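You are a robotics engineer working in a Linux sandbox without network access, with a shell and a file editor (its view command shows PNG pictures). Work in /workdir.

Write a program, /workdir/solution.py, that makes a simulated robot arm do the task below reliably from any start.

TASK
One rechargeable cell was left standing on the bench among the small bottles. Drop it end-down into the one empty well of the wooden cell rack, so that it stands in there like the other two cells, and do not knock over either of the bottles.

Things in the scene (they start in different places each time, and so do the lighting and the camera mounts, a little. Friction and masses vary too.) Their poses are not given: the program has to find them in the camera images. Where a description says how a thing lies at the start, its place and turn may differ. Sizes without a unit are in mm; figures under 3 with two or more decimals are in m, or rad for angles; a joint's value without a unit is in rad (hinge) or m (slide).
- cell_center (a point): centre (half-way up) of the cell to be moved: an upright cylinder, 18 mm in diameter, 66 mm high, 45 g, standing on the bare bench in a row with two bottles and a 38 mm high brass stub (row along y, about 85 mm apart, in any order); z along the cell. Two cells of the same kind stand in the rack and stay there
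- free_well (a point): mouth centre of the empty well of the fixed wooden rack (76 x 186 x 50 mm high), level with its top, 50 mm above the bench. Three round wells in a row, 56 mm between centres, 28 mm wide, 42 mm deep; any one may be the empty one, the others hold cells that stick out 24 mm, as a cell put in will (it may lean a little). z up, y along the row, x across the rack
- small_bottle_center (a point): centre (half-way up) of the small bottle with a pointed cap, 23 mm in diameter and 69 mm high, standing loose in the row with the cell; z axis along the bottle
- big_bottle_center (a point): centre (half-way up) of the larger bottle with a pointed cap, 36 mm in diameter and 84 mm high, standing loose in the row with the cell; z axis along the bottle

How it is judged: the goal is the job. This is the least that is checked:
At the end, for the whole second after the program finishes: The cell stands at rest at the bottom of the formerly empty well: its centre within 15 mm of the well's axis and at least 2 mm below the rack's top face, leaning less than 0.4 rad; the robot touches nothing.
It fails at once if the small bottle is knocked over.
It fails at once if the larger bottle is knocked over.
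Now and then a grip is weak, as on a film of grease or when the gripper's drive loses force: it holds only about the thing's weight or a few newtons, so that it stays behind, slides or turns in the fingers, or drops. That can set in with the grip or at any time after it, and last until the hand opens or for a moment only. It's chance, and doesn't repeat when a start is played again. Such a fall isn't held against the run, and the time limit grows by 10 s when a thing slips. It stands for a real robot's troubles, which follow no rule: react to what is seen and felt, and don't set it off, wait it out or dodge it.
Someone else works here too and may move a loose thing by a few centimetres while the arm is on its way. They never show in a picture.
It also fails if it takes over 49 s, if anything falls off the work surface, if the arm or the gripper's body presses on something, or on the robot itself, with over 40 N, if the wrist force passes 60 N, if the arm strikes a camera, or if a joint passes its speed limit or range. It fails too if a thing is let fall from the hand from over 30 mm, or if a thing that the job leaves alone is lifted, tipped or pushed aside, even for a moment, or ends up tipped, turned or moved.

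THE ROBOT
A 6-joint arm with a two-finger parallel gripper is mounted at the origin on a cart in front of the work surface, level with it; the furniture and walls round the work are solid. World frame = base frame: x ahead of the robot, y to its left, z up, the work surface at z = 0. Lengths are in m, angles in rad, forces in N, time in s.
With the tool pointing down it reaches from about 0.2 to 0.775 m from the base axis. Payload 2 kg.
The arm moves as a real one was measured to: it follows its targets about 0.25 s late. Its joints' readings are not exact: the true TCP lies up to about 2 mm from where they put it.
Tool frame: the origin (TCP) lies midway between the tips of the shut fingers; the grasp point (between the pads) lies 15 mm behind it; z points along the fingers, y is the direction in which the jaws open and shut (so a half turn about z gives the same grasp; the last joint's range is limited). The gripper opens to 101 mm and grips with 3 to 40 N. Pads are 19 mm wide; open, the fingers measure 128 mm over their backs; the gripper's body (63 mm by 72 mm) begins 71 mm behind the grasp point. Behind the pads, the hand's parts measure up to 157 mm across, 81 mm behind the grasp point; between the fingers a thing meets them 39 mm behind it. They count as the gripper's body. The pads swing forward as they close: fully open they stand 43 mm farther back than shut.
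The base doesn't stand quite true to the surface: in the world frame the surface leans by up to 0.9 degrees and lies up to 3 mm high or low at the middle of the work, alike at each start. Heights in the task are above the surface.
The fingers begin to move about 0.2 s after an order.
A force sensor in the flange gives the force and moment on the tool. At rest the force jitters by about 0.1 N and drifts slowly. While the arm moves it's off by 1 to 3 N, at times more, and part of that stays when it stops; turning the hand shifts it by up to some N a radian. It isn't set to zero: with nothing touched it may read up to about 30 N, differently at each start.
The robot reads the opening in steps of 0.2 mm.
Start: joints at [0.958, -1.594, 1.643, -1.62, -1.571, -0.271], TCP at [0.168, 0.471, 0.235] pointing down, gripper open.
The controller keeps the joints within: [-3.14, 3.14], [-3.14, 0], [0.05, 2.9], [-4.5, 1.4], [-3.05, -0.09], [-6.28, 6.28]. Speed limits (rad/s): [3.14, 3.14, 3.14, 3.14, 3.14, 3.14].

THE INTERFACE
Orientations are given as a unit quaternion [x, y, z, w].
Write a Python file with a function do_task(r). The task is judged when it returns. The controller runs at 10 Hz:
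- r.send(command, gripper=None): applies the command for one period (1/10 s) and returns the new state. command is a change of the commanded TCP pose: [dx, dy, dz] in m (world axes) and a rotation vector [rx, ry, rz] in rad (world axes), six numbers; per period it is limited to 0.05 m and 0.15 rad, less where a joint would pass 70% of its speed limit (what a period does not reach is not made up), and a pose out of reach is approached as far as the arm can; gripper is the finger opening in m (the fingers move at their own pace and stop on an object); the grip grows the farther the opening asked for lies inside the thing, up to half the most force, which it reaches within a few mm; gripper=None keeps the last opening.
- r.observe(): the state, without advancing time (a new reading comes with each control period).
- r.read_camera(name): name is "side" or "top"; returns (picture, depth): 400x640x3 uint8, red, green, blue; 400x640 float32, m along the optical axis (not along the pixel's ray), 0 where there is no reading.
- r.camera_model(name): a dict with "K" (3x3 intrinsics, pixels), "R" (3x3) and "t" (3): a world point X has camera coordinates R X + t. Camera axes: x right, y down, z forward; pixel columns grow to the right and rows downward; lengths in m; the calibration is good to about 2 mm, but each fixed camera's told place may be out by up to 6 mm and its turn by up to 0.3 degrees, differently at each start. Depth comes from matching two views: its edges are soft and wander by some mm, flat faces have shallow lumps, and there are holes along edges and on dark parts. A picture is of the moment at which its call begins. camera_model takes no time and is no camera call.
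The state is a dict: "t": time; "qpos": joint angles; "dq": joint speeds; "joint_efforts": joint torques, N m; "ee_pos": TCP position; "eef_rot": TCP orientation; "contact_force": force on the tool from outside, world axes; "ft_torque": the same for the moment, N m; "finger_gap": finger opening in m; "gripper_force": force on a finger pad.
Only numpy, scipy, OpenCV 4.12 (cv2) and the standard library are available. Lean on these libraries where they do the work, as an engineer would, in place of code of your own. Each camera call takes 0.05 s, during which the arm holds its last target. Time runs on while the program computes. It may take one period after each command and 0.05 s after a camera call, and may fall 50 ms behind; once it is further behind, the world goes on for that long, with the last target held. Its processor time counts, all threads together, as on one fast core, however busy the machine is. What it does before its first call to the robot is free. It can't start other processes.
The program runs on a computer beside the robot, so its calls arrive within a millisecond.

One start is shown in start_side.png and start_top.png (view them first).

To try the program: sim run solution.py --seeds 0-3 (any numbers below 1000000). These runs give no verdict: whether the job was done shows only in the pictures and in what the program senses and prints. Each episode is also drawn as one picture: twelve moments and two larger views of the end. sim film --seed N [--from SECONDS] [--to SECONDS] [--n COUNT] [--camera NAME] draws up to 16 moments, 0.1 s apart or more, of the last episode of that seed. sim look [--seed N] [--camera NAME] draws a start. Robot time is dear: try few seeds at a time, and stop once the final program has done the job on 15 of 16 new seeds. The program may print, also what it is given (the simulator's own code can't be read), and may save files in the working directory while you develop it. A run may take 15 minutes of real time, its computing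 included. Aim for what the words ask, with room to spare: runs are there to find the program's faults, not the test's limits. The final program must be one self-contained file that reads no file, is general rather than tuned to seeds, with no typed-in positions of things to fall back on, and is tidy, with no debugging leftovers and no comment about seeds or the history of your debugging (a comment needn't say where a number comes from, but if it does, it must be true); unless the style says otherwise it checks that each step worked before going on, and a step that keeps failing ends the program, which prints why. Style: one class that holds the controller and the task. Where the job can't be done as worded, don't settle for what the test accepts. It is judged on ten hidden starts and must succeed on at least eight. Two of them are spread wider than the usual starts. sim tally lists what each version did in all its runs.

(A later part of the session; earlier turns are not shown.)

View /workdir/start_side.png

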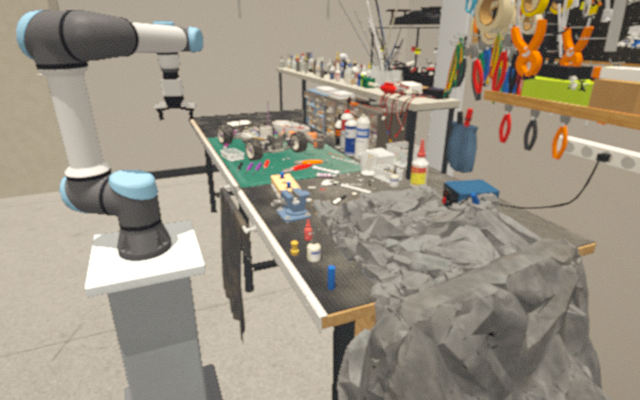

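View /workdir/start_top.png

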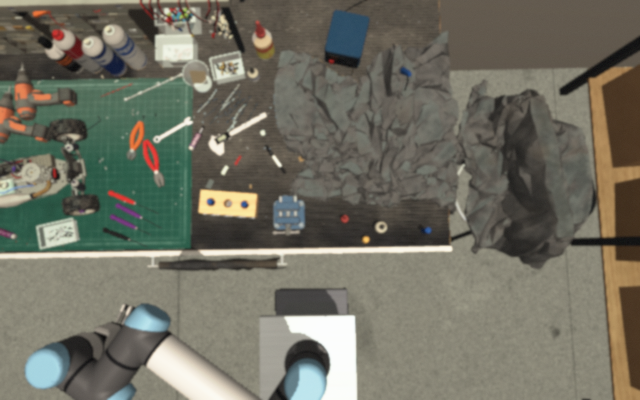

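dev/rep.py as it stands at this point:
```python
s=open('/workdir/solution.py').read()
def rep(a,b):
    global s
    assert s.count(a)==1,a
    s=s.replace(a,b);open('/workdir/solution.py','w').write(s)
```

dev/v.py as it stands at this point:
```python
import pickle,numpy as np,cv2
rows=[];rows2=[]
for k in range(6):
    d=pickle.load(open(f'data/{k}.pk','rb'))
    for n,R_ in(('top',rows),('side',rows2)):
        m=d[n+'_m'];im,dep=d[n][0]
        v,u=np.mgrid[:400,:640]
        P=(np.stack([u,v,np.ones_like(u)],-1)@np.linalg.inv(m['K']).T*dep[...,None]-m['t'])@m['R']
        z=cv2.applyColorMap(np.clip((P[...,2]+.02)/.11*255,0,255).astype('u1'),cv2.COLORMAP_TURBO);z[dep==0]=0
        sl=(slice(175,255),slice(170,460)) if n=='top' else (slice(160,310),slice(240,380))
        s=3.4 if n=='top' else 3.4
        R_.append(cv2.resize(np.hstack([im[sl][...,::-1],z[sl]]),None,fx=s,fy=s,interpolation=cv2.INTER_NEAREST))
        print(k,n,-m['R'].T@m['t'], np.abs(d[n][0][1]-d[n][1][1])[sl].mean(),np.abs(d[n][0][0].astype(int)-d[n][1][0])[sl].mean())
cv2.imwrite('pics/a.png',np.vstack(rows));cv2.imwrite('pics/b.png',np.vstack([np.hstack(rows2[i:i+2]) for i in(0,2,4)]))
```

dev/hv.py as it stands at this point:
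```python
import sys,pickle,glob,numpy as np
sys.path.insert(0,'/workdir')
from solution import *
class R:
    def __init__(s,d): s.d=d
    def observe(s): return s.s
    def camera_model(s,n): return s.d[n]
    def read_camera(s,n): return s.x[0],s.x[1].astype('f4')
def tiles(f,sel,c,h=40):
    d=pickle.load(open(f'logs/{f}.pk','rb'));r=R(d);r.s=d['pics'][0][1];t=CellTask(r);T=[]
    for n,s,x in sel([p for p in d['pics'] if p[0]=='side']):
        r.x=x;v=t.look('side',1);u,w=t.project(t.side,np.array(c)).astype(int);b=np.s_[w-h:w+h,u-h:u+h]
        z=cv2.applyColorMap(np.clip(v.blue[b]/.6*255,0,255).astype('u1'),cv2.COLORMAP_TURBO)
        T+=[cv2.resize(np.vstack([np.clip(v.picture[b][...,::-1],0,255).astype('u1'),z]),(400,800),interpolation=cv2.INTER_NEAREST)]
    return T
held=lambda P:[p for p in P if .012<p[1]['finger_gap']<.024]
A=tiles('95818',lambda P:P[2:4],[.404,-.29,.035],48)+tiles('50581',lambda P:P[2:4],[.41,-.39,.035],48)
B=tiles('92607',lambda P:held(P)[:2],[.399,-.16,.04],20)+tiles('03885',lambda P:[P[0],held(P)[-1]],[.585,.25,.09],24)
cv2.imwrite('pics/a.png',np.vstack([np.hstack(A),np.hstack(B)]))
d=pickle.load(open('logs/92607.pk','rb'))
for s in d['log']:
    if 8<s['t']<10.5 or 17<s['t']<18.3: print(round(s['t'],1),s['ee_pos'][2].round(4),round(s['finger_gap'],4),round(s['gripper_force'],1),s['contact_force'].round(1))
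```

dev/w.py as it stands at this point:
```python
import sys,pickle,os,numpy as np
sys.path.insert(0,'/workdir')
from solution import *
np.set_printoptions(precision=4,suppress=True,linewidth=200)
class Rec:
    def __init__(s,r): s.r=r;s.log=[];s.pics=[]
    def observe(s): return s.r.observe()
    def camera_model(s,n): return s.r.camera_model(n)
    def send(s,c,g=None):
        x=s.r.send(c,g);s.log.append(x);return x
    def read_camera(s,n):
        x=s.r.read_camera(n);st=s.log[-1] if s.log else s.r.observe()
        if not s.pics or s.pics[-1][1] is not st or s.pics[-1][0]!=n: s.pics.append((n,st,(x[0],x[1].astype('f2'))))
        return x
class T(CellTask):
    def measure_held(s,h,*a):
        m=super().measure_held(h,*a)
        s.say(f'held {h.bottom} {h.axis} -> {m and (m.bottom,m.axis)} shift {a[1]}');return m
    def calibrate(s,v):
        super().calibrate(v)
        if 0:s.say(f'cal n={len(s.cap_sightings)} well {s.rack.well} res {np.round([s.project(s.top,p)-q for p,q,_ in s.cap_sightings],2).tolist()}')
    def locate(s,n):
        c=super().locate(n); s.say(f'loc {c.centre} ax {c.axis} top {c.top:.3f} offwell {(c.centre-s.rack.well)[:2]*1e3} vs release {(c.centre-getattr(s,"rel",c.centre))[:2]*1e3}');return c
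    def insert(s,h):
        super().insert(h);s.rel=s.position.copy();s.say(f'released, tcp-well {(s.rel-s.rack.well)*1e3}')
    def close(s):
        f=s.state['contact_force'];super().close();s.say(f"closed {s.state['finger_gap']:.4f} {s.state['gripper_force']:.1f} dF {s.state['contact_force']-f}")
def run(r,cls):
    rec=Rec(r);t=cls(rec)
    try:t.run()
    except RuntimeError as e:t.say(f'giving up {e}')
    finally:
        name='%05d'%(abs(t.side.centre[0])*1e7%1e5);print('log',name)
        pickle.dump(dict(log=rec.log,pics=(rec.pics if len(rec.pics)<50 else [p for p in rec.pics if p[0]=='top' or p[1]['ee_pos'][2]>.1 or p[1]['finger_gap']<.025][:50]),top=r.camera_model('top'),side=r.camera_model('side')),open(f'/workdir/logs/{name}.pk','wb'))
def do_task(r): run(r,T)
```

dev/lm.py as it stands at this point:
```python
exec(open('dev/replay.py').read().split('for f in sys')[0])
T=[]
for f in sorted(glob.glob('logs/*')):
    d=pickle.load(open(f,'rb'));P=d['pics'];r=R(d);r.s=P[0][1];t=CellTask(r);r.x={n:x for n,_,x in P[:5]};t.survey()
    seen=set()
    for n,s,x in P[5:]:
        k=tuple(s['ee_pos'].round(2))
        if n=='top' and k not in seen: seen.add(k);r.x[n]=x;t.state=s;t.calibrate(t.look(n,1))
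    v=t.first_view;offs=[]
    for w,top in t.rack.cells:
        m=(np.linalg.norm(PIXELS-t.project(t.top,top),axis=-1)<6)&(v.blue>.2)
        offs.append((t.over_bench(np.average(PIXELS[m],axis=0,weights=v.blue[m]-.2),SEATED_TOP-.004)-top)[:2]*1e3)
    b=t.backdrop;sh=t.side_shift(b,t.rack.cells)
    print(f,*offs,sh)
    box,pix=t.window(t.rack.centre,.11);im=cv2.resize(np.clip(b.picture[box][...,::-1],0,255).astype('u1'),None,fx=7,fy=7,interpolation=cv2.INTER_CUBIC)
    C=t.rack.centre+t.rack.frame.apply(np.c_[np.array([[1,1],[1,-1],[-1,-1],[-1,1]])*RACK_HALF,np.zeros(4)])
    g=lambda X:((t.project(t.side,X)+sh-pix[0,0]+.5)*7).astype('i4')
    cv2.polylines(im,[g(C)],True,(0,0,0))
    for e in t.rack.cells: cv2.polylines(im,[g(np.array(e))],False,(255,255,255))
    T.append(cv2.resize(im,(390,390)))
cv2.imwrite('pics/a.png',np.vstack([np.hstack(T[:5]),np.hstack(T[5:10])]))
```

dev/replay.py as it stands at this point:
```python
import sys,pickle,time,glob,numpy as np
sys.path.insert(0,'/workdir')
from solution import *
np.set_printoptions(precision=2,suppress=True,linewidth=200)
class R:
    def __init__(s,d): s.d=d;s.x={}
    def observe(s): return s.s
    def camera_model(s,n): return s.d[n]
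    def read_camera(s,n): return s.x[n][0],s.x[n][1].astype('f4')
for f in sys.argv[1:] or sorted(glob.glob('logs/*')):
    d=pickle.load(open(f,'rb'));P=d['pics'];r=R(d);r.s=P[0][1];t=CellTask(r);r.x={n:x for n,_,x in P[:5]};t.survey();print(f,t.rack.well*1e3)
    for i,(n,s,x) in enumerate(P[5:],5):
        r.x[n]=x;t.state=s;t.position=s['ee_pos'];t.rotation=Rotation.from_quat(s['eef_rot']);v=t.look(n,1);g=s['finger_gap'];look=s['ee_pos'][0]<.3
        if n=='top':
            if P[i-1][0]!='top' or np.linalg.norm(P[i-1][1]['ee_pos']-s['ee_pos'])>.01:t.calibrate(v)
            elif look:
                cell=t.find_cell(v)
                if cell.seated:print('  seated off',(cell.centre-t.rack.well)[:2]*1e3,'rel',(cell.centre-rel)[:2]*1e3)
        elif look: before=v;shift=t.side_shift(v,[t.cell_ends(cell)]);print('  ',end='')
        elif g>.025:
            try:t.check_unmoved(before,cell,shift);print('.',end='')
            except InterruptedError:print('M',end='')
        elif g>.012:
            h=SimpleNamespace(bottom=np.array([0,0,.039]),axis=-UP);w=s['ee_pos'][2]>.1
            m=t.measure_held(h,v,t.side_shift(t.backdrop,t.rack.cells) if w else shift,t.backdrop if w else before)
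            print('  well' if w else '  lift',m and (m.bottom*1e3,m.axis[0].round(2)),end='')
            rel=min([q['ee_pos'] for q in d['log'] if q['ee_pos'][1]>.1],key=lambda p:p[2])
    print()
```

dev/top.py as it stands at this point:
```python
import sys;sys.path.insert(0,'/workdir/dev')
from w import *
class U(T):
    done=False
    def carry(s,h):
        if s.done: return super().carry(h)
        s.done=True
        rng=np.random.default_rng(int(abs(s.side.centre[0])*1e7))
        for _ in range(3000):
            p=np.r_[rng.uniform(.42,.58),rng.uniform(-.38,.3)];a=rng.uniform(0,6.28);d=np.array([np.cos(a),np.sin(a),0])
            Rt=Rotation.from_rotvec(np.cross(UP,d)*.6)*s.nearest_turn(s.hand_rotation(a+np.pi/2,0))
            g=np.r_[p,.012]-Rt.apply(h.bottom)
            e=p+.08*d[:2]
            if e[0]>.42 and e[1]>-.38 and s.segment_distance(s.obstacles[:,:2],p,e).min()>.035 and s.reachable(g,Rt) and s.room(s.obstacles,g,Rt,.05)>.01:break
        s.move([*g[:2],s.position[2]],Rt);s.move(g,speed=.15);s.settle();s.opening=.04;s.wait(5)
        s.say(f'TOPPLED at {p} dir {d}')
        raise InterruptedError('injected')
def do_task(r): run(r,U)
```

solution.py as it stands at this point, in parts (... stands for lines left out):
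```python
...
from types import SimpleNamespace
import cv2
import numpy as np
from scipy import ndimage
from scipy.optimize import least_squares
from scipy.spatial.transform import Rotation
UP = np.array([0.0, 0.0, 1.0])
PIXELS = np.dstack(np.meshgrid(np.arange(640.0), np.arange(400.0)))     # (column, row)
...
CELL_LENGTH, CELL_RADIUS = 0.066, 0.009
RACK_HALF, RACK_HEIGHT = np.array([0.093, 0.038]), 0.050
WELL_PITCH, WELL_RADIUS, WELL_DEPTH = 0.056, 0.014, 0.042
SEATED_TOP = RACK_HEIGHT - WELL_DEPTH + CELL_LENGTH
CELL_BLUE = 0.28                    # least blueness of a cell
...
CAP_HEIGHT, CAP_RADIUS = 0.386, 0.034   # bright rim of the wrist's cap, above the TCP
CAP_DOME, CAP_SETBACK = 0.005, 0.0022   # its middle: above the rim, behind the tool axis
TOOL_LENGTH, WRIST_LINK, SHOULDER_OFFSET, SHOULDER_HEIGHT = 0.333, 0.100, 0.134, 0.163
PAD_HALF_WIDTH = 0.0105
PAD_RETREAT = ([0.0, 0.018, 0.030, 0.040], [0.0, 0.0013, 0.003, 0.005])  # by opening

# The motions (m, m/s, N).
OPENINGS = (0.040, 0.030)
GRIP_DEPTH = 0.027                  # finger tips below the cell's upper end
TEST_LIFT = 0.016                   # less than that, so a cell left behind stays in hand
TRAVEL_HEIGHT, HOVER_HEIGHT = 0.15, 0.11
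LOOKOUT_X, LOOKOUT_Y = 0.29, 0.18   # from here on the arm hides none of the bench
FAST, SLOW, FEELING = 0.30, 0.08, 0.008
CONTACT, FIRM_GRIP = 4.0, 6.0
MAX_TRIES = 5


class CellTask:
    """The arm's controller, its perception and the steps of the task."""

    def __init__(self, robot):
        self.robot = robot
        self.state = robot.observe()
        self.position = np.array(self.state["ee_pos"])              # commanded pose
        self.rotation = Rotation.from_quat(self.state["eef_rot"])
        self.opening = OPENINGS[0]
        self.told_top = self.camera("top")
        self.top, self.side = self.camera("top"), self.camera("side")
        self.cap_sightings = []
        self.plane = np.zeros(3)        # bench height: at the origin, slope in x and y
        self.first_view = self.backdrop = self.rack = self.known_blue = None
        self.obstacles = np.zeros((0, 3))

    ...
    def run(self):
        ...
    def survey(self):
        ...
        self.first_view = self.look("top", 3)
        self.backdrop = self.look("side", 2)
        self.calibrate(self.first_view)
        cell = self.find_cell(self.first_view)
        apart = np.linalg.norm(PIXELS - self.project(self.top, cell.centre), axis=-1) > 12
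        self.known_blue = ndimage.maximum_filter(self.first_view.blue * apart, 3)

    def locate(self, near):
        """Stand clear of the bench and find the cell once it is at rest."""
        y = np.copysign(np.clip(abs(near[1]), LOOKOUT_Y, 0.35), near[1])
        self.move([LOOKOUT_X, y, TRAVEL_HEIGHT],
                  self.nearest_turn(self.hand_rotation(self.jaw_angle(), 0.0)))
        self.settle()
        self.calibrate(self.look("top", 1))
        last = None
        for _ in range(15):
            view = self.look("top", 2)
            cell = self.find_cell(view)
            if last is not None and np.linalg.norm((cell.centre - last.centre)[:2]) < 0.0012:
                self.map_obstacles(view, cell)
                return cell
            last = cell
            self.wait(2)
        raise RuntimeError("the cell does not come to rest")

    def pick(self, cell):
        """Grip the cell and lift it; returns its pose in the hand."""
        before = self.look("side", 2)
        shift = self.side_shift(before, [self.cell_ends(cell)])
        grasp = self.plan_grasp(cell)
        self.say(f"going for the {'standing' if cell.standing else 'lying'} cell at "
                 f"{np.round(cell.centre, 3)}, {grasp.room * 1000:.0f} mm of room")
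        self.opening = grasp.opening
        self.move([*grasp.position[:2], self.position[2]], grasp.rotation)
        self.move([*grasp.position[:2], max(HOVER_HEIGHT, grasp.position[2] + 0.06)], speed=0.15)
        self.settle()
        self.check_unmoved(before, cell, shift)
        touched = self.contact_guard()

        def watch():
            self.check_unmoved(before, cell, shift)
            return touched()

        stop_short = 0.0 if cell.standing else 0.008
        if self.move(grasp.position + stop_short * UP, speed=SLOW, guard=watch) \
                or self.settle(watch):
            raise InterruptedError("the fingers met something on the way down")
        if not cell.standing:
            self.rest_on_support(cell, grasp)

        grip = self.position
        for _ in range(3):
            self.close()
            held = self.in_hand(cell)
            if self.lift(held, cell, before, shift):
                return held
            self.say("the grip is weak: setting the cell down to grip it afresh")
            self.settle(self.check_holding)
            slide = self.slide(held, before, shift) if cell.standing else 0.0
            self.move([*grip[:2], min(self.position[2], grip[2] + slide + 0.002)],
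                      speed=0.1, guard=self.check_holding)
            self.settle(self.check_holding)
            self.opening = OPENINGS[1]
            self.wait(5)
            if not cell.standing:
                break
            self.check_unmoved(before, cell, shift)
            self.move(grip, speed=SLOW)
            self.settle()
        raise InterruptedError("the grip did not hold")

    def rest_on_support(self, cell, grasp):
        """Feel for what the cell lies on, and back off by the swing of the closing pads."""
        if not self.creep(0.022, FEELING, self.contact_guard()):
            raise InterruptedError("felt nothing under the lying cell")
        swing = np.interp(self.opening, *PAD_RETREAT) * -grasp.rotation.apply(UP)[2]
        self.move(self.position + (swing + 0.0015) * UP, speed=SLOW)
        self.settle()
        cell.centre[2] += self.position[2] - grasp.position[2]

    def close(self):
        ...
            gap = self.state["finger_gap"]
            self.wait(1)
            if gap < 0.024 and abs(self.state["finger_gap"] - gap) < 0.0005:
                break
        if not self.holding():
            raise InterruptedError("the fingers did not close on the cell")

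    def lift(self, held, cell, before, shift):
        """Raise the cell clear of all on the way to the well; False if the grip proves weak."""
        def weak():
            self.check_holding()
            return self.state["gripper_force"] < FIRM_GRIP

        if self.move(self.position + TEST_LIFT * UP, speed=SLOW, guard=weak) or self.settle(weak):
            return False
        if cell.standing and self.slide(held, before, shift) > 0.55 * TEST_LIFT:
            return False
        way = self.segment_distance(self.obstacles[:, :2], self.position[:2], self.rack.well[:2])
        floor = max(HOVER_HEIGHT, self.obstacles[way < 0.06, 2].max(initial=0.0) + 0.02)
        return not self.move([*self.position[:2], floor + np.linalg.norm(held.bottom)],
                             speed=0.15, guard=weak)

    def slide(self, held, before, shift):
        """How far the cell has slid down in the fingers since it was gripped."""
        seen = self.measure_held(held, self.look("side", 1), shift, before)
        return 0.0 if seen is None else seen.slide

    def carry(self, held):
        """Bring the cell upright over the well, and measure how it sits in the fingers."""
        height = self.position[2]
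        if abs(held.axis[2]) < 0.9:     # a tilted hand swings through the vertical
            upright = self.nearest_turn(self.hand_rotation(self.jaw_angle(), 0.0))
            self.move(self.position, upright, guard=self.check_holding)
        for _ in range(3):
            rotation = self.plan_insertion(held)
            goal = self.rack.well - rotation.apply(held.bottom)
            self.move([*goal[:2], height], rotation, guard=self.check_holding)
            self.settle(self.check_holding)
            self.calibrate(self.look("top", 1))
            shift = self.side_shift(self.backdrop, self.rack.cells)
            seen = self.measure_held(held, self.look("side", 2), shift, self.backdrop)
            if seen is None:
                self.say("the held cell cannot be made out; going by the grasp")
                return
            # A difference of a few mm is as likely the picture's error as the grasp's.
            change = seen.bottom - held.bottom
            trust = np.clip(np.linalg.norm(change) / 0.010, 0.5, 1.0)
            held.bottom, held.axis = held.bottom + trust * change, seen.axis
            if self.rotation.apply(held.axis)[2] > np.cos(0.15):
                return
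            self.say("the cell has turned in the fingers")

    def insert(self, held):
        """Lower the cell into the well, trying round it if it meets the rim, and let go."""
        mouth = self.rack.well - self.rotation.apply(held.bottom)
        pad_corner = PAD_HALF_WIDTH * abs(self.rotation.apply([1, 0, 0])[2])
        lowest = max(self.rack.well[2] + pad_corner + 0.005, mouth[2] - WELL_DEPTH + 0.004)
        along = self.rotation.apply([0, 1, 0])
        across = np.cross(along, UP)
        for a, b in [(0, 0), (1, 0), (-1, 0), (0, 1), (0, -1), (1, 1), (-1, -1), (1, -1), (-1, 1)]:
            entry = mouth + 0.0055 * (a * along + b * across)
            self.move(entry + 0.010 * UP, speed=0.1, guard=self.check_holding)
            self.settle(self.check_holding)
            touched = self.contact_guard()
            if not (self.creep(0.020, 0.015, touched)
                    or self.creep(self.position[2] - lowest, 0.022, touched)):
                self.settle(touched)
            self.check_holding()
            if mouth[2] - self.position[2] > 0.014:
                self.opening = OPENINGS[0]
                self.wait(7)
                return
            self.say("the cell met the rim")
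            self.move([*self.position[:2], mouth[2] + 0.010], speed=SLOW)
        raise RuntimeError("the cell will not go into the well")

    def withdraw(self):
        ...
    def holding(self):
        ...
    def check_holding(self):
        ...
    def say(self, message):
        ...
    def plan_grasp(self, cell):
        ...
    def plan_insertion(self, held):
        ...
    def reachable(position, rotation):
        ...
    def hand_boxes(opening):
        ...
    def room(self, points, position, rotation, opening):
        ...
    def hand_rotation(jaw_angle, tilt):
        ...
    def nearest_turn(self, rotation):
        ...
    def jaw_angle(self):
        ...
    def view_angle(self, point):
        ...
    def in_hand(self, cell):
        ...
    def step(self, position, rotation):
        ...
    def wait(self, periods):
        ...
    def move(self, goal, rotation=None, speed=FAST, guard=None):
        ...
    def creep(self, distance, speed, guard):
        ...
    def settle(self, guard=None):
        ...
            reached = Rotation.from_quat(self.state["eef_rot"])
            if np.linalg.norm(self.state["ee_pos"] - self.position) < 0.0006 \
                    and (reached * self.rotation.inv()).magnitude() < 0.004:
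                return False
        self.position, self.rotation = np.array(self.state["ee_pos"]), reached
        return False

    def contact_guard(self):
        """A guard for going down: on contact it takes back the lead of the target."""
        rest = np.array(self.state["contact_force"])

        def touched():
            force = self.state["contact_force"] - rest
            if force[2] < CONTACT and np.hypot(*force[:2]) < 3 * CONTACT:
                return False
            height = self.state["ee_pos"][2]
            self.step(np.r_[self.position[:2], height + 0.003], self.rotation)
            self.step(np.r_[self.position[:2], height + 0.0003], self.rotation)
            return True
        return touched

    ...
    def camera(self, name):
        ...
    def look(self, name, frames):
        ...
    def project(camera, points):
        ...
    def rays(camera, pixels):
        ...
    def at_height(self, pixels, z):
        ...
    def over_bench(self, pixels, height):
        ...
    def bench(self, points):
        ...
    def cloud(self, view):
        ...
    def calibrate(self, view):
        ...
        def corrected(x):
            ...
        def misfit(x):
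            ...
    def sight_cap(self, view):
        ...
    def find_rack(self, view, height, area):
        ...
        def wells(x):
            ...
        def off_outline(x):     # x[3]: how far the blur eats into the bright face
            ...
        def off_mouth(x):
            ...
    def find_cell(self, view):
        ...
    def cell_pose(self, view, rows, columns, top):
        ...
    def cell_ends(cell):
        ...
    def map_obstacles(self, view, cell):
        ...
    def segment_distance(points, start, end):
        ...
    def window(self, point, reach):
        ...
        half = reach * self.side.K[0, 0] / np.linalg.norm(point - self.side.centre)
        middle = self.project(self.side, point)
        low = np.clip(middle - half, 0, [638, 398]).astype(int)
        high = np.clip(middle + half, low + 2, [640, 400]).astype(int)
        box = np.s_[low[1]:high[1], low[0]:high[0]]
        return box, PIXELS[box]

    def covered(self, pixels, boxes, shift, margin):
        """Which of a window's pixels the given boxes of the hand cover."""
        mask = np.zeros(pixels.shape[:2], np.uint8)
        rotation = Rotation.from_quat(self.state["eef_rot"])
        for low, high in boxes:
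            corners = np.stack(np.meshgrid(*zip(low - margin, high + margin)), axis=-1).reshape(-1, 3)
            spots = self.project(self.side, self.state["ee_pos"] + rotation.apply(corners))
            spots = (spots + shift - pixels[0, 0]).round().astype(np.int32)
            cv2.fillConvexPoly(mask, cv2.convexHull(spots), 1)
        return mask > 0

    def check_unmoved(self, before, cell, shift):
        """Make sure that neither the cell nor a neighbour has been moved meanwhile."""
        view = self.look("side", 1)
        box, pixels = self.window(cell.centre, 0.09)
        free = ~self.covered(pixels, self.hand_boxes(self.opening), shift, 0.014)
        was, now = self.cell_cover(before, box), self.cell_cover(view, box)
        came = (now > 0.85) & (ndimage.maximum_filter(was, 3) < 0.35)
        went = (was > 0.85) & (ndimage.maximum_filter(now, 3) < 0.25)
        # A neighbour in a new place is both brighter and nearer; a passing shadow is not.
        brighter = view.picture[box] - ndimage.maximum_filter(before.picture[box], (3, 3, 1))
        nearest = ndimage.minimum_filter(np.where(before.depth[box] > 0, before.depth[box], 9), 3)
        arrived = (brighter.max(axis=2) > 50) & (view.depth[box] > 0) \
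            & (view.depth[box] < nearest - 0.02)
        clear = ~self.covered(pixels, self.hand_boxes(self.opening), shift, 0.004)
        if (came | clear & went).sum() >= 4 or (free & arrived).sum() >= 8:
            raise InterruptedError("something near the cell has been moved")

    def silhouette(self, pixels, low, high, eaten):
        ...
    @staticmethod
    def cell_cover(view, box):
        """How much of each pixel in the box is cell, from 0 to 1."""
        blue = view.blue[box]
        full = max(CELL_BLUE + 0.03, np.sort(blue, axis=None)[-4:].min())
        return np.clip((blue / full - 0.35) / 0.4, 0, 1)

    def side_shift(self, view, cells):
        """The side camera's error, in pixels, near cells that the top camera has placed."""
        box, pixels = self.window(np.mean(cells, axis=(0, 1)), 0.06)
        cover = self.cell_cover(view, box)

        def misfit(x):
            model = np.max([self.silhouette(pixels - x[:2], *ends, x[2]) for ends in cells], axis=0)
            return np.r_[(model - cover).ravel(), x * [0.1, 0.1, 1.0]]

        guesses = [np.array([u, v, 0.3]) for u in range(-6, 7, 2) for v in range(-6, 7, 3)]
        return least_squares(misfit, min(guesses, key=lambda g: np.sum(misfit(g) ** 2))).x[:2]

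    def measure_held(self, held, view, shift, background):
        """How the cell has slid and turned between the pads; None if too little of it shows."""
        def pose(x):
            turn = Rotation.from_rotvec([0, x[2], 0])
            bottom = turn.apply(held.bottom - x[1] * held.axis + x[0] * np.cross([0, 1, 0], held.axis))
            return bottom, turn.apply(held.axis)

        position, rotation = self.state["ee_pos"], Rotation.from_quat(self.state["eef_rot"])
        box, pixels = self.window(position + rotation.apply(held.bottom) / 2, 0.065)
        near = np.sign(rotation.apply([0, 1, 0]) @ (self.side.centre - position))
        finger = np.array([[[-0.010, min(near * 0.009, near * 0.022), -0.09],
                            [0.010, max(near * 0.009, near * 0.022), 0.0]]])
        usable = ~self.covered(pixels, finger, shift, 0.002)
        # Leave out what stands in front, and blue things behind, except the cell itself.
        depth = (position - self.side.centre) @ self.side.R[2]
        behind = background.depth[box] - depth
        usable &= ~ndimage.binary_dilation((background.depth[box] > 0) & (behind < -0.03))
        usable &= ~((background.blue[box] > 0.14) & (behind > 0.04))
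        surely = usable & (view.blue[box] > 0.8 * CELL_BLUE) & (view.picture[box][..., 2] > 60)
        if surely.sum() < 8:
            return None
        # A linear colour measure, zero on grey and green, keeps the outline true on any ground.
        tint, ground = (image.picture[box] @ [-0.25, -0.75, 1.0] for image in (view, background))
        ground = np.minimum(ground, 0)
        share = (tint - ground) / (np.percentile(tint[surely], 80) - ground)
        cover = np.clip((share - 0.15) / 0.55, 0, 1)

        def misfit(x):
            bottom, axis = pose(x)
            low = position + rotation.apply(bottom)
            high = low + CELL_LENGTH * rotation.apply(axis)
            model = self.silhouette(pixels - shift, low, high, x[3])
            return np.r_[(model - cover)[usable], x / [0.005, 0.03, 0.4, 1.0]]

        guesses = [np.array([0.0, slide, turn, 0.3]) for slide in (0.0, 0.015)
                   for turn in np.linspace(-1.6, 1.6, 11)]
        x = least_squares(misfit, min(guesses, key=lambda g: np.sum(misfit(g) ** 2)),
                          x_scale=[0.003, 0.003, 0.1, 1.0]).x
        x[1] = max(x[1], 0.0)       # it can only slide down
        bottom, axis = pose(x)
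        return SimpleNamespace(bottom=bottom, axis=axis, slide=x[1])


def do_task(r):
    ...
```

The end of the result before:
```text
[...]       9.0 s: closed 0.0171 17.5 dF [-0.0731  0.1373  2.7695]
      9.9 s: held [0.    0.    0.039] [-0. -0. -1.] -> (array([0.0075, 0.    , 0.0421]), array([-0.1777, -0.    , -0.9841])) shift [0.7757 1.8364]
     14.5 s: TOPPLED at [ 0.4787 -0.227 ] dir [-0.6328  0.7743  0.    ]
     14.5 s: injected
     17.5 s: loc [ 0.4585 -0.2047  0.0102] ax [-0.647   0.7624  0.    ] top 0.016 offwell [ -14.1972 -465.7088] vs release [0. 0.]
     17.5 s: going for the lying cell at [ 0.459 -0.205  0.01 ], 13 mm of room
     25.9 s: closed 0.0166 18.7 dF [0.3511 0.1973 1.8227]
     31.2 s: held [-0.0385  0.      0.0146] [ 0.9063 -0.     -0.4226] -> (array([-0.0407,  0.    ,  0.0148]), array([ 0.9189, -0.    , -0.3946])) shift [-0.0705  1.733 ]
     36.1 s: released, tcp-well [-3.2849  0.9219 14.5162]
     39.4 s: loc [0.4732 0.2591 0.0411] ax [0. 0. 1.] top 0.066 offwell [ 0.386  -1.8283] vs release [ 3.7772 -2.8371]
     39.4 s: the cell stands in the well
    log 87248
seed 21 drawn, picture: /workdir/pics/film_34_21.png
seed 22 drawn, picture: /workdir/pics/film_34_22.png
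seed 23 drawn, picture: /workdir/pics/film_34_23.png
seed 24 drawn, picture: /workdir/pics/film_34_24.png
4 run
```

```bash
cd /workdir; python3 - <<'E'
exec(open('dev/hv.py').read().split('A=tiles')[0])
A=tiles('51293',lambda P:[P[2],P[3]]+held(P)[:1],[.473,-.295,.045],20)
cv2.imwrite('pics/a.png',np.hstack(A))
for f in('30223','87248'):
    L=pickle.load(open(f'logs/{f}.pk','rb'))['log'];F=np.array([s['contact_force'] for s in L]);j=np.linalg.norm(np.diff(F,axis=0),axis=1)
    for i in sorted({k for i in np.nonzero(j>6)[0] for k in range(i-2,i+4)}):s=L[i];print(f,round(s['t'],1),(s['ee_pos']*1e3).round(1),round(s['finger_gap'],4),round(s['gripper_force'],1),s['contact_force'].round(1))
E
```

View /workdir/pics/a.png

View /workdir/pics/film_34_24.png

```text
Traceback (most recent call last):
  File "<stdin>", line 2, in <module>
  File "<string>", line 10, in tiles
FileNotFoundError: [Errno 2] No such file or directory: 'logs/51293.pk'
```

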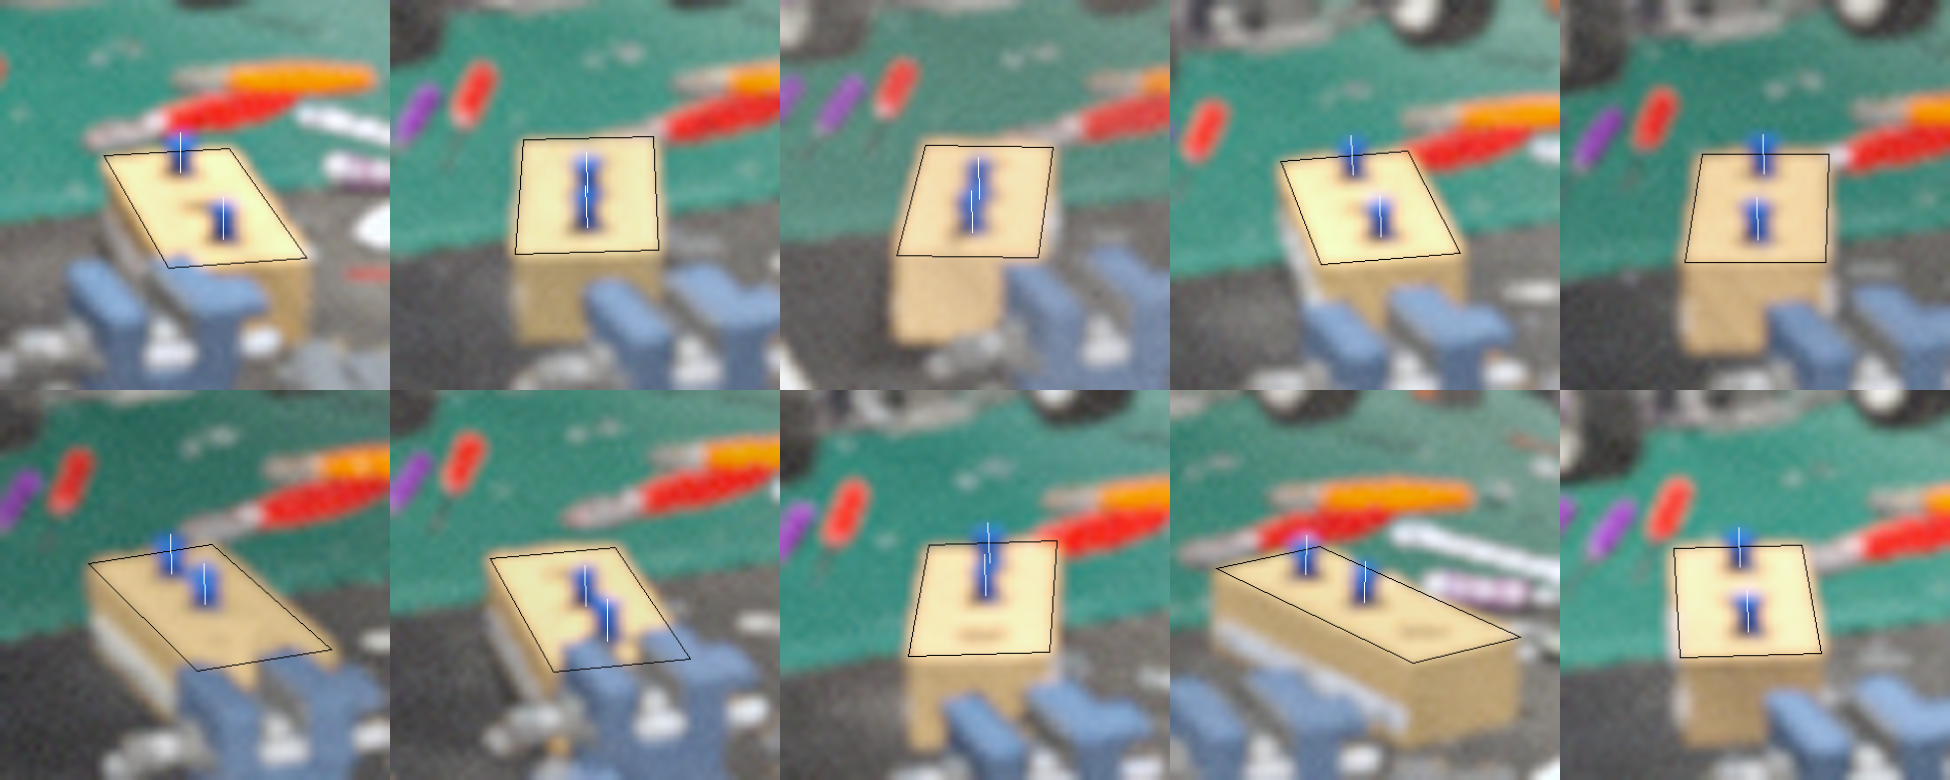

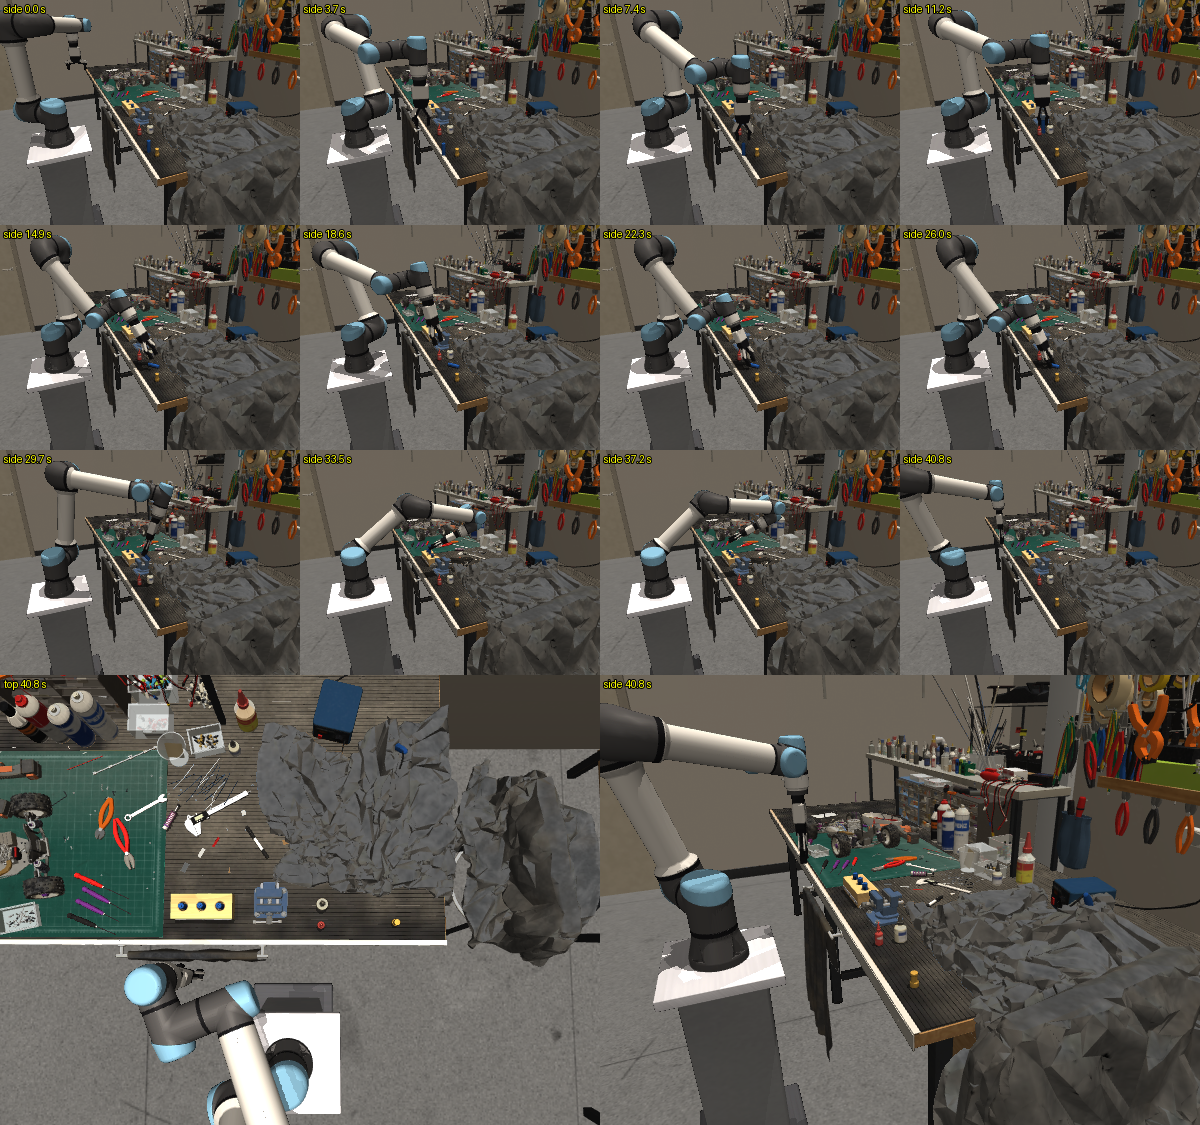

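```bash
cd /workdir; python3 - <<'E'
import pickle,numpy as np
for f in('30223','87248'):
    L=pickle.load(open(f'logs/{f}.pk','rb'))['log'];F=np.array([s['contact_force'] for s in L]);j=np.linalg.norm(np.diff(F,axis=0),axis=1)
    for i in sorted({k for i in np.nonzero(j>6)[0] for k in range(i-2,i+4)}):s=L[i];print(f,round(s['t'],1),(s['ee_pos']*1e3).round(1),round(s['finger_gap'],4),round(s['gripper_force'],1),s['contact_force'].round(1))
E
sim film --seed 21 --from 10.9 --to 10.9 --n 1 --camera side
```

```text
30223 26.9 [460.9 215.9   1. ] 0.0399 0.0 [ -6.8 -16.4 -30.6]
30223 27.0 [4.609e+02 2.159e+02 2.000e-01] 0.0399 0.0 [ -6.8 -16.8 -30.6]
30223 27.1 [461.  215.9  -0.5] 0.0399 1.7 [ -8.1 -17.3 -27.5]
30223 27.2 [461.2 216.   -0.9] 0.0401 9.9 [-17.7 -23.7 -10.9]
30223 27.3 [461.3 216.   -1.1] 0.0404 17.2 [-27.3 -30.    3.3]
30223 27.4 [461.1 215.9  -0.7] 0.0401 3.2 [-10.7 -18.4 -24.3]
30223 27.5 [ 4.610e+02  2.159e+02 -3.000e-01] 0.0399 0.6 [ -7.5 -16.7 -30. ]
30223 27.6 [4.609e+02 2.159e+02 1.000e-01] 0.0399 0.0 [ -6.8 -16.7 -31.1]
30223 27.7 [460.9 215.9   1.2] 0.0399 0.0 [ -6.9 -16.3 -31.1]
87248 8.6 [ 371.  -296.5   41.1] 0.0399 0.0 [-3.6 -3.8  7.5]
87248 8.7 [ 371.  -296.5   41.1] 0.0399 0.0 [-3.4 -3.8  7.5]
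87248 8.8 [ 371.  -296.5   41.1] 0.0287 0.0 [-3.4 -3.9  7.5]
87248 8.9 [ 371.1 -296.5   41.1] 0.0171 18.0 [-3.7 -4.  13.7]
87248 9.0 [ 371.1 -296.6   41.2] 0.0171 17.5 [-3.7 -3.7 10.3]
87248 9.1 [ 371.1 -296.6   41.2] 0.0171 17.4 [-3.2 -3.7  9. ]
87248 24.3 [ 453.3 -198.6    1.3] 0.0399 0.0 [-2.6 -5.8  7.4]
87248 24.4 [ 453.3 -198.6    0.5] 0.0399 0.0 [-3.1 -5.3  7.4]
87248 24.5 [ 4.534e+02 -1.987e+02 -2.000e-01] 0.0399 1.6 [-3.7 -4.5 10.5]
87248 24.6 [ 453.5 -198.8   -0.6] 0.0401 9.3 [-12.1   3.   26.1]
87248 24.7 [ 453.6 -198.8   -0.8] 0.0401 15.4 [-19.7   9.3  38. ]
87248 24.8 [ 4.535e+02 -1.987e+02 -3.000e-01] 0.0401 2.8 [-5.9 -3.  12.7]
87248 24.9 [ 453.4 -198.6    0. ] 0.0399 0.4 [-3.3 -5.4  8.2]
87248 25.0 [ 4.533e+02 -1.986e+02  4.000e-01] 0.0399 0.0 [-2.7 -5.6  7.4]
87248 25.5 [ 453.3 -198.6    5.5] 0.0399 0.0 [-2.7 -6.   7.2]
87248 25.6 [ 453.3 -198.6    5.6] 0.0399 0.0 [-2.9 -5.7  7. ]
87248 25.7 [ 453.3 -198.6    5.7] 0.0287 0.0 [-2.6 -5.7  7. ]
87248 25.8 [ 453.4 -198.6    5.8] 0.0166 18.4 [-3.5 -4.9 13.5]
87248 25.9 [ 453.5 -198.7    5.9] 0.0166 18.7 [-2.4 -5.9  8.8]
87248 26.0 [ 453.5 -198.7    6. ] 0.0166 18.6 [-2.5 -6.1  8. ]
picture: /workdir/pics/part_0_21.png
```

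View /workdir/pics/part_0_21.png

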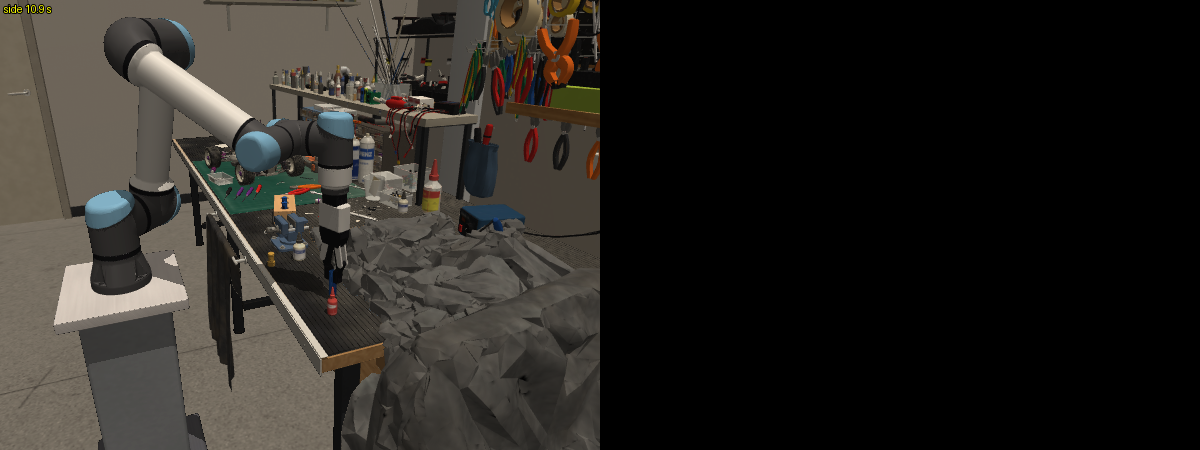

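```bash
cd /workdir; python3 - <<'E'
import sys;sys.path.insert(0,'dev')
import rep as m
from rep import rep
s=m.s
a=s.index('    def locate');b=s.index('    def rest_on_support')
rep(s[a:b],'''    def locate(self, near):
        """Stand clear of the bench and find the cell once it is at rest."""
        y = np.copysign(np.clip(abs(near[1]), LOOKOUT_Y, 0.35), near[1])
        self.move([LOOKOUT_X, y, TRAVEL_HEIGHT],
                  self.nearest_turn(self.hand_rotation(self.jaw_angle(), 0.0)))
        self.settle()
        view = self.look("top", 2)
        self.calibrate(view)
        cell = self.find_cell(view)
        for _ in range(20):
            self.before = self.look("side", 2)
            self.wait(2)
            view = self.look("top", 2)
            last, cell = cell, self.find_cell(view)
            if np.linalg.norm((cell.centre - last.centre)[:2]) < 0.0015:
                self.map_obstacles(view, cell)
                return cell
        raise RuntimeError("the cell does not come to rest")

    def pick(self, cell):
        """Grip the cell and lift it; returns its pose in the hand."""
        self.align_side(self.before, [self.cell_ends(cell)])
        self.approach(cell, self.plan_grasp(cell))
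        grip = self.position
        for attempt in range(3):
            self.close()
            held = self.in_hand(cell)
            # A slide that only the camera reports is acted on once: it may be a hidden end.
            if self.lift(held, watched=cell.standing and attempt == 0):
                return held
            self.say("the grip is weak: setting the cell down to grip it afresh")
            self.settle(self.check_holding)
            slide = max(self.slide(held), 0.0) if cell.standing else 0.0
            self.move([*grip[:2], min(self.position[2], grip[2] + slide + 0.002)],
                      speed=0.1, guard=self.check_holding)
            self.settle(self.check_holding)
            self.opening = OPENINGS[1]
            self.wait(5)
            if not cell.standing:
                break
            self.check_unmoved(cell)
            self.move(grip, speed=SLOW)
            self.settle()
        raise InterruptedError("the grip did not hold")

    def approach(self, cell, grasp):
        """Bring the open fingers round the cell, watching that nothing is moved meanwhile."""
        self.say(f"going for the {'standing' if cell.standing else 'lying'} cell at "
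                 f"{np.round(cell.centre, 3)}, with {grasp.room * 1000:.0f} mm of room")
        self.opening = grasp.opening
        self.move([*grasp.position[:2], self.position[2]], grasp.rotation)
        self.move([*grasp.position[:2], max(HOVER_HEIGHT, grasp.position[2] + 0.06)], speed=0.15)
        self.settle()
        self.check_unmoved(cell)
        touched = self.contact_guard(CONTACT)

        def watch():
            self.check_unmoved(cell)
            return touched()

        stop_short = 0.0 if cell.standing else 0.003 if cell.support == 0 else 0.010
        if self.move(grasp.position + stop_short * UP, speed=SLOW, guard=watch) \\
                or self.settle(watch):
            raise InterruptedError("the fingers met something on the way down")
        if not cell.standing:
            self.rest_on_support(cell, grasp)

''')
rep("self.creep(0.022, FEELING, self.contact_guard())","self.creep(0.022, FEELING, self.contact_guard(TOUCH))")
rep("            touched = self.contact_guard()\n","            touched = self.contact_guard(CONTACT)\n")
rep("def contact_guard(self)","def contact_guard(self, limit)")
rep("force[2] < CONTACT and","force[2] < limit and")
rep("height + 0.003]","height + 0.004]")
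rep("0.30, 0.08, 0.008","0.30, 0.08, 0.006")
rep("CONTACT, FIRM_GRIP = 4.0, 6.0","TOUCH, CONTACT, FIRM_GRIP = 2.2, 4.0, 6.0")
rep("def lift(self, held, cell, before, shift)","def lift(self, held, watched)")
rep('''        if self.move(self.position + TEST_LIFT''','''        at_first = self.slide(held) if watched else 0.0
        if self.move(self.position + TEST_LIFT''')
rep("if cell.standing and self.slide(held, before, shift) > 0.55","if watched and self.slide(held) - at_first > 0.55")
rep("def slide(self, held, before, shift)","def slide(self, held)")
rep('self.look("side", 1), shift, before)','self.look("side", 1), self.before)')
rep('''            shift = self.side_shift(self.backdrop, self.rack.cells)
''','''            self.align_side(self.backdrop, self.rack.cells)
''')
rep('self.look("side", 2), shift, self.backdrop)','self.look("side", 2), self.backdrop)')
rep("def check_unmoved(self, before, cell, shift)","def check_unmoved(self, cell)")
rep('''        view = self.look("side", 1)
        box, pixels = self.window(cell.centre''','''        before, view = self.before, self.look("side", 1)
        box, pixels = self.window(cell.centre''')
rep("self.hand_boxes(self.opening), shift, 0.014)","self.hand_boxes(self.opening), 0.014)")
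rep("self.hand_boxes(self.opening), shift, 0.004)","self.hand_boxes(self.opening), 0.004)")
rep("def covered(self, pixels, boxes, shift, margin)","def covered(self, pixels, boxes, margin)")
rep("(spots + shift -","(spots + self.shift -")
s=m.s
a=s.index('    def side_shift');b=s.index('    def measure_held')
rep(s[a:b],'''    def behind(self, view, box, point):
        """How far each pixel in the box lies beyond the point, along the side camera's axis."""
        depth = view.depth[box]
        return np.where(depth > 0, depth - (point - self.side.centre) @ self.side.R[2], 0.0)

    def align_side(self, view, cells):
        """Find the side camera's error, in pixels, near cells that the top camera has placed."""
        middle = np.mean(cells, axis=(0, 1))
        box, pixels = self.window(middle, 0.06)
        cover = self.cell_cover(view, box)
        hidden = np.all([self.behind(view, box, top) < -0.03 for _, top in cells], axis=0)
        usable = ~ndimage.binary_dilation(hidden) | (cover > 0.8)

        def misfit(x):
            model = np.max([self.silhouette(pixels - x[:2], *ends, x[2]) for ends in cells], axis=0)
            return np.r_[(model - cover)[usable], 0.2 * (x[:2] - self.shift), x[2]]

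        guesses = [np.array([u, v, 0.3]) for u in range(-6, 7, 2) for v in range(-6, 7, 3)]
        self.shift = least_squares(misfit, min(guesses, key=lambda g: np.sum(misfit(g) ** 2))).x[:2]

''')
rep("def measure_held(self, held, view, shift, background)","def measure_held(self, held, view, background)")
rep("finger, shift, 0.002)","finger, 0.002)")
rep('''        depth = (position - self.side.centre) @ self.side.R[2]
        behind = background.depth[box] - depth
        usable &= ~ndimage.binary_dilation((background.depth[box] > 0) & (behind < -0.03))
''','''        behind = self.behind(background, box, position)
        usable &= ~ndimage.binary_dilation(behind < -0.03)
''')
rep("pixels - shift, low, high","pixels - self.shift, low, high")
rep('''        x[1] = max(x[1], 0.0)       # it can only slide down
        bottom, axis = pose(x)
''','''        bottom, axis = pose([x[0], max(x[1], 0.0), x[2]])       # it can only slide down
''')
rep('''        self.first_view = self.backdrop = self.rack = self.known_blue = None
''','''        self.shift = np.zeros(2)        # the side camera's error, in pixels
        self.first_view = None          # top view at the start
        self.backdrop = None            # side view at the start
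        self.before = None              # side view from when the cell was last located
        self.rack = self.known_blue = None
''')
s=open('dev/w.py').read().replace("shift {a[1]}","shift {s.shift} slide {m and round(m.slide,4)}")
open('dev/w.py','w').write(s)
E
cat > dev/st.py <<'E'
exec(open('dev/replay.py').read().split('for f in sys')[0])
for f in sorted(glob.glob('logs/*'))+sorted(glob.glob('data/*')):
    d=pickle.load(open(f,'rb'))
    if 'pics' in d:P=d['pics']
    else: P=[('top',d['s'],d['top'][0]),('side',d['s'],d['side'][0])];d=dict(top=d['top_m'],side=d['side_m'])
    r=R(d);r.s=P[0][1];t=CellTask(r);r.x={n:x for n,_,x in P[:5]};t.survey();v=t.first_view
    p,h,a=t.cloud(v);vise=a&(abs(p[...,0]-.46)<.07)&(abs(p[...,1]-.03)<.05)
    l,n=ndimage.label((v.blue>.28)&ndimage.binary_closing(a,iterations=2))
    print(f,'vise',v.blue[vise].max().round(2),[(int((l==i).sum()),round(float(v.blue[l==i].max()),2)) for i in range(1,n+1)])
E
python3 dev/st.py
cat > dev/rim.py <<'E'
import sys;sys.path.insert(0,'/workdir/dev')
from w import *
class U(T):
    def insert(s,h):
        w=s.rack.well.copy();s.rack.well=w+[.008,-.002,0];super().insert(h);s.rack.well=w
def do_task(r): run(r,U)
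E
sim run dev/rim.py --seeds 21; sim run dev/top.py --seeds 25-27
```

```text
logs/30223.pk vise 0.24 [(16, 0.4), (16, 0.39), (33, 0.39)]
logs/87248.pk vise 0.22 [(19, 0.4), (18, 0.39), (39, 0.39)]
logs/96034.pk vise 0.2 [(23, 0.42), (21, 0.41), (44, 0.42)]
data/0.pk vise 0.2 [(21, 0.42), (43, 0.42), (18, 0.41)]
data/1.pk vise 0.2 [(19, 0.42), (17, 0.41), (46, 0.42)]
data/2.pk vise 0.2 [(17, 0.42), (18, 0.42), (44, 0.41)]
data/3.pk vise 0.2 [(19, 0.42), (20, 0.42), (42, 0.42)]
data/4.pk vise 0.25 [(18, 0.38), (15, 0.39), (35, 0.39)]
data/5.pk vise 0.23 [(18, 0.4), (17, 0.41), (42, 0.41)]
seed 21: ran (33.72 s, 1.97 s of it while the program computed)
  peaks (forces smoothed over 0.04 s; joint_speed as a share of its limit): {'wrist_N': 19.11, 'joint_speed': 0.55}
  printed:
      5.5 s: loc [ 0.4732 -0.2952  0.0338] ax [0. 0. 1.] top 0.054 offwell [-108.6946 -653.9621] vs release [0. 0.]
      5.5 s: going for the standing cell at [ 0.473 -0.295  0.034], with 21 mm of room
     10.8 s: closed 0.0171 17.4 dF [-0.1673  0.0165  1.8665]
     10.8 s: held [-0.     0.     0.039] [ 0. -0. -1.] -> (array([-0.0006,  0.    ,  0.0392]), array([-0.0746, -0.    , -0.9972])) shift [-1.3029  2.3229] slide -0.001
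     11.7 s: held [-0.     0.     0.039] [ 0. -0. -1.] -> (array([0.0001, 0.    , 0.0391]), array([-0.0701, -0.    , -0.9975])) shift [-1.3029  2.3229] slide -0.0015
     16.1 s: held [-0.     0.     0.039] [ 0. -0. -1.] -> (array([0.0014, 0.    , 0.039 ]), array([-0.0187, -0.    , -0.9998])) shift [-0.9014  2.9122] slide -0.0042
     19.5 s: the cell met the rim
     21.9 s: the cell met the rim
     24.5 s: the cell met the rim
     29.1 s: released, tcp-well [-5.8488  2.0228  5.    ]
     32.3 s: loc [0.5817 0.3571 0.041 ] ax [0. 0. 1.] top 0.067 offwell [ 0.1619 -1.5608] vs release [-1.9591 -1.6216]
     32.3 s: the cell stands in the well
    log 51293
seed 21 drawn, picture: /workdir/pics/film_35_21.png
1 run
seed 25: ran (43.23 s, 1.18 s of it while the program computed)
  peaks (forces smoothed over 0.04 s; joint_speed as a share of its limit): {'wrist_N': 12.48, 'joint_speed': 0.56}
  printed:
      4.4 s: loc [ 0.4548 -0.3369  0.0365] ax [0. 0. 1.] top 0.054 offwell [-152.4332 -523.3168] vs release [0. 0.]
      4.4 s: going for the standing cell at [ 0.455 -0.337  0.036], with 23 mm of room
      9.4 s: closed 0.0171 18.0 dF [-0.5883  0.2387  1.7481]
      9.4 s: held [-0.     0.     0.039] [ 0. -0. -1.] -> (array([0.0059, 0.    , 0.0399]), array([-0.1481, -0.    , -0.989 ])) shift [ 0.6734 -1.3221] slide 0.0013
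     10.4 s: held [-0.     0.     0.039] [ 0. -0. -1.] -> (array([0.0057, 0.    , 0.0396]), array([-0.1434, -0.    , -0.9897])) shift [ 0.6734 -1.3221] slide 0.001
     16.4 s: TOPPLED at [0.4681 0.2438] dir [0.5404 0.8414 0.    ]
     16.4 s: injected
     19.5 s: loc [0.4821 0.269  0.0085] ax [0.5333 0.8459 0.    ] top 0.015 offwell [-125.3916   82.4956] vs release [0. 0.]
     19.5 s: going for the lying cell at [0.482 0.269 0.009], with 33 mm of room
     27.9 s: closed 0.0164 18.7 dF [0.1665 0.1511 0.9078]
     33.9 s: held [0.029  0.     0.0289] [-0.7071 -0.     -0.7071] -> (array([0.0317, 0.    , 0.0271]), array([-0.7395, -0.    , -0.6732])) shift [ 0.8052 -1.4187] slide 0.0006
     38.7 s: released, tcp-well [ 1.5382 -0.6365 12.4246]
     41.8 s: loc [0.6053 0.1877 0.0409] ax [0. 0. 1.] top 0.071 offwell [-2.2402  1.1756] vs release [-3.6593  1.8557]
     41.8 s: the cell stands in the well
    log 86952
seed 26: ran (42.5 s, 1.45 s of it while the program computed)
  peaks (forces smoothed over 0.04 s; joint_speed as a share of its limit): {'wrist_N': 6.95, 'joint_speed': 0.56}
  printed:
      4.9 s: loc [ 0.4394 -0.3058  0.0336] ax [0. 0. 1.] top 0.056 offwell [-119.6252 -595.2116] vs release [0. 0.]
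      4.9 s: going for the standing cell at [ 0.439 -0.306  0.034], with 18 mm of room
      9.8 s: closed 0.0171 17.6 dF [-0.0478  0.4802  2.507 ]
      9.8 s: held [0.    0.    0.039] [-0. -0. -1.] -> (array([-0.0002,  0.    ,  0.0391]), array([-0.0614, -0.    , -0.9981])) shift [-0.1724  0.8994] slide -0.0009
     10.7 s: held [0.    0.    0.039] [-0. -0. -1.] -> (array([0.0004, 0.    , 0.0391]), array([-0.0697, -0.    , -0.9976])) shift [-0.1724  0.8994] slide -0.0007
     15.8 s: TOPPLED at [0.4605 0.2613] dir [ 0.1006 -0.9949  0.    ]
     15.8 s: injected
     18.9 s: loc [0.4648 0.2238 0.0083] ax [-0.1206  0.9927  0.    ] top 0.015 offwell [-94.2604 -65.5629] vs release [0. 0.]
     18.9 s: going for the lying cell at [0.465 0.224 0.008], with 12 mm of room
     27.0 s: closed 0.0164 18.4 dF [-0.3479  0.0229  1.8141]
     33.3 s: held [-0.029   0.      0.0289] [ 0.7071  0.     -0.7071] -> (array([-0.0303,  0.    ,  0.0276]), array([ 0.7269,  0.    , -0.6868])) shift [-0.8683  0.7443] slide -0.0045
     38.0 s: released, tcp-well [ 0.9575 -0.3271 12.4246]
     41.1 s: loc [0.5583 0.2892 0.0407] ax [0. 0. 1.] top 0.065 offwell [-0.7783 -0.1866] vs release [-1.7251  0.1513]
     41.1 s: the cell stands in the well
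    log 09747
seed 27: ran (54.56 s, 1.61 s of it while the program computed)
  peaks (forces smoothed over 0.04 s; joint_speed as a share of its limit): {'wrist_N': 14.52, 'joint_speed': 0.57}; upsets: ['cell was moved 32 mm at 3.3 s']
  printed:
      4.8 s: loc [ 0.4307 -0.359   0.0371] ax [0. 0. 1.] top 0.053 offwell [  -8.6159 -622.7712] vs release [0. 0.]
      4.8 s: going for the standing cell at [ 0.431 -0.359  0.037], with 25 mm of room
      9.7 s: closed 0.0171 17.7 dF [0.4123 0.2201 2.0413]
      9.7 s: held [0.    0.    0.039] [ 0. -0. -1.] -> (array([0.001, 0.   , 0.039]), array([-0.0583, -0.    , -0.9983])) shift [0.3741 1.2715] slide -0.001
     10.7 s: held [0.    0.    0.039] [ 0. -0. -1.] -> (array([0.0013, 0.    , 0.039 ]), array([-0.0687, -0.    , -0.9976])) shift [0.3741 1.2715] slide -0.0008
     15.6 s: TOPPLED at [0.5713 0.1747] dir [ 0.4987 -0.8668  0.    ]
     15.6 s: injected
     18.9 s: loc [0.5847 0.149  0.0091] ax [-0.5005  0.8658  0.    ] top 0.015 offwell [ 145.2641 -114.6733] vs release [0. 0.]
     18.9 s: going for the lying cell at [0.585 0.149 0.009], with 20 mm of room
     27.3 s: closed 0.0164 18.6 dF [-0.0048  0.082   1.2306]
     27.9 s: the cell slipped out of the fingers
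     31.8 s: loc [0.5869 0.1518 0.0094] ax [-0.4988  0.8667  0.    ] top 0.017 offwell [ 147.4942 -111.7265] vs release [0. 0.]
     31.8 s: going for the lying cell at [0.587 0.152 0.009], with 20 mm of room
     40.2 s: closed 0.0164 18.6 dF [0.0472 0.2252 1.1451]
     45.4 s: held [-0.029   0.      0.0289] [ 0.7071  0.     -0.7071] -> (array([-0.0293,  0.    ,  0.0287]), array([ 0.7069,  0.    , -0.7073])) shift [0.7998 0.2619] slide -0.0013
     50.2 s: released, tcp-well [-0.2569  0.0672 12.4246]
     53.2 s: loc [0.4416 0.2635 0.0407] ax [0. 0. 1.] top 0.066 offwell [ 2.0582 -0.0025] vs release [ 2.4298 -0.0669]
     53.2 s: the cell stands in the well
    log 98811
seed 25 drawn, picture: /workdir/pics/film_38_25.png
seed 26 drawn, picture: /workdir/pics/film_38_26.png
seed 27 drawn, picture: /workdir/pics/film_38_27.png
3 run
```

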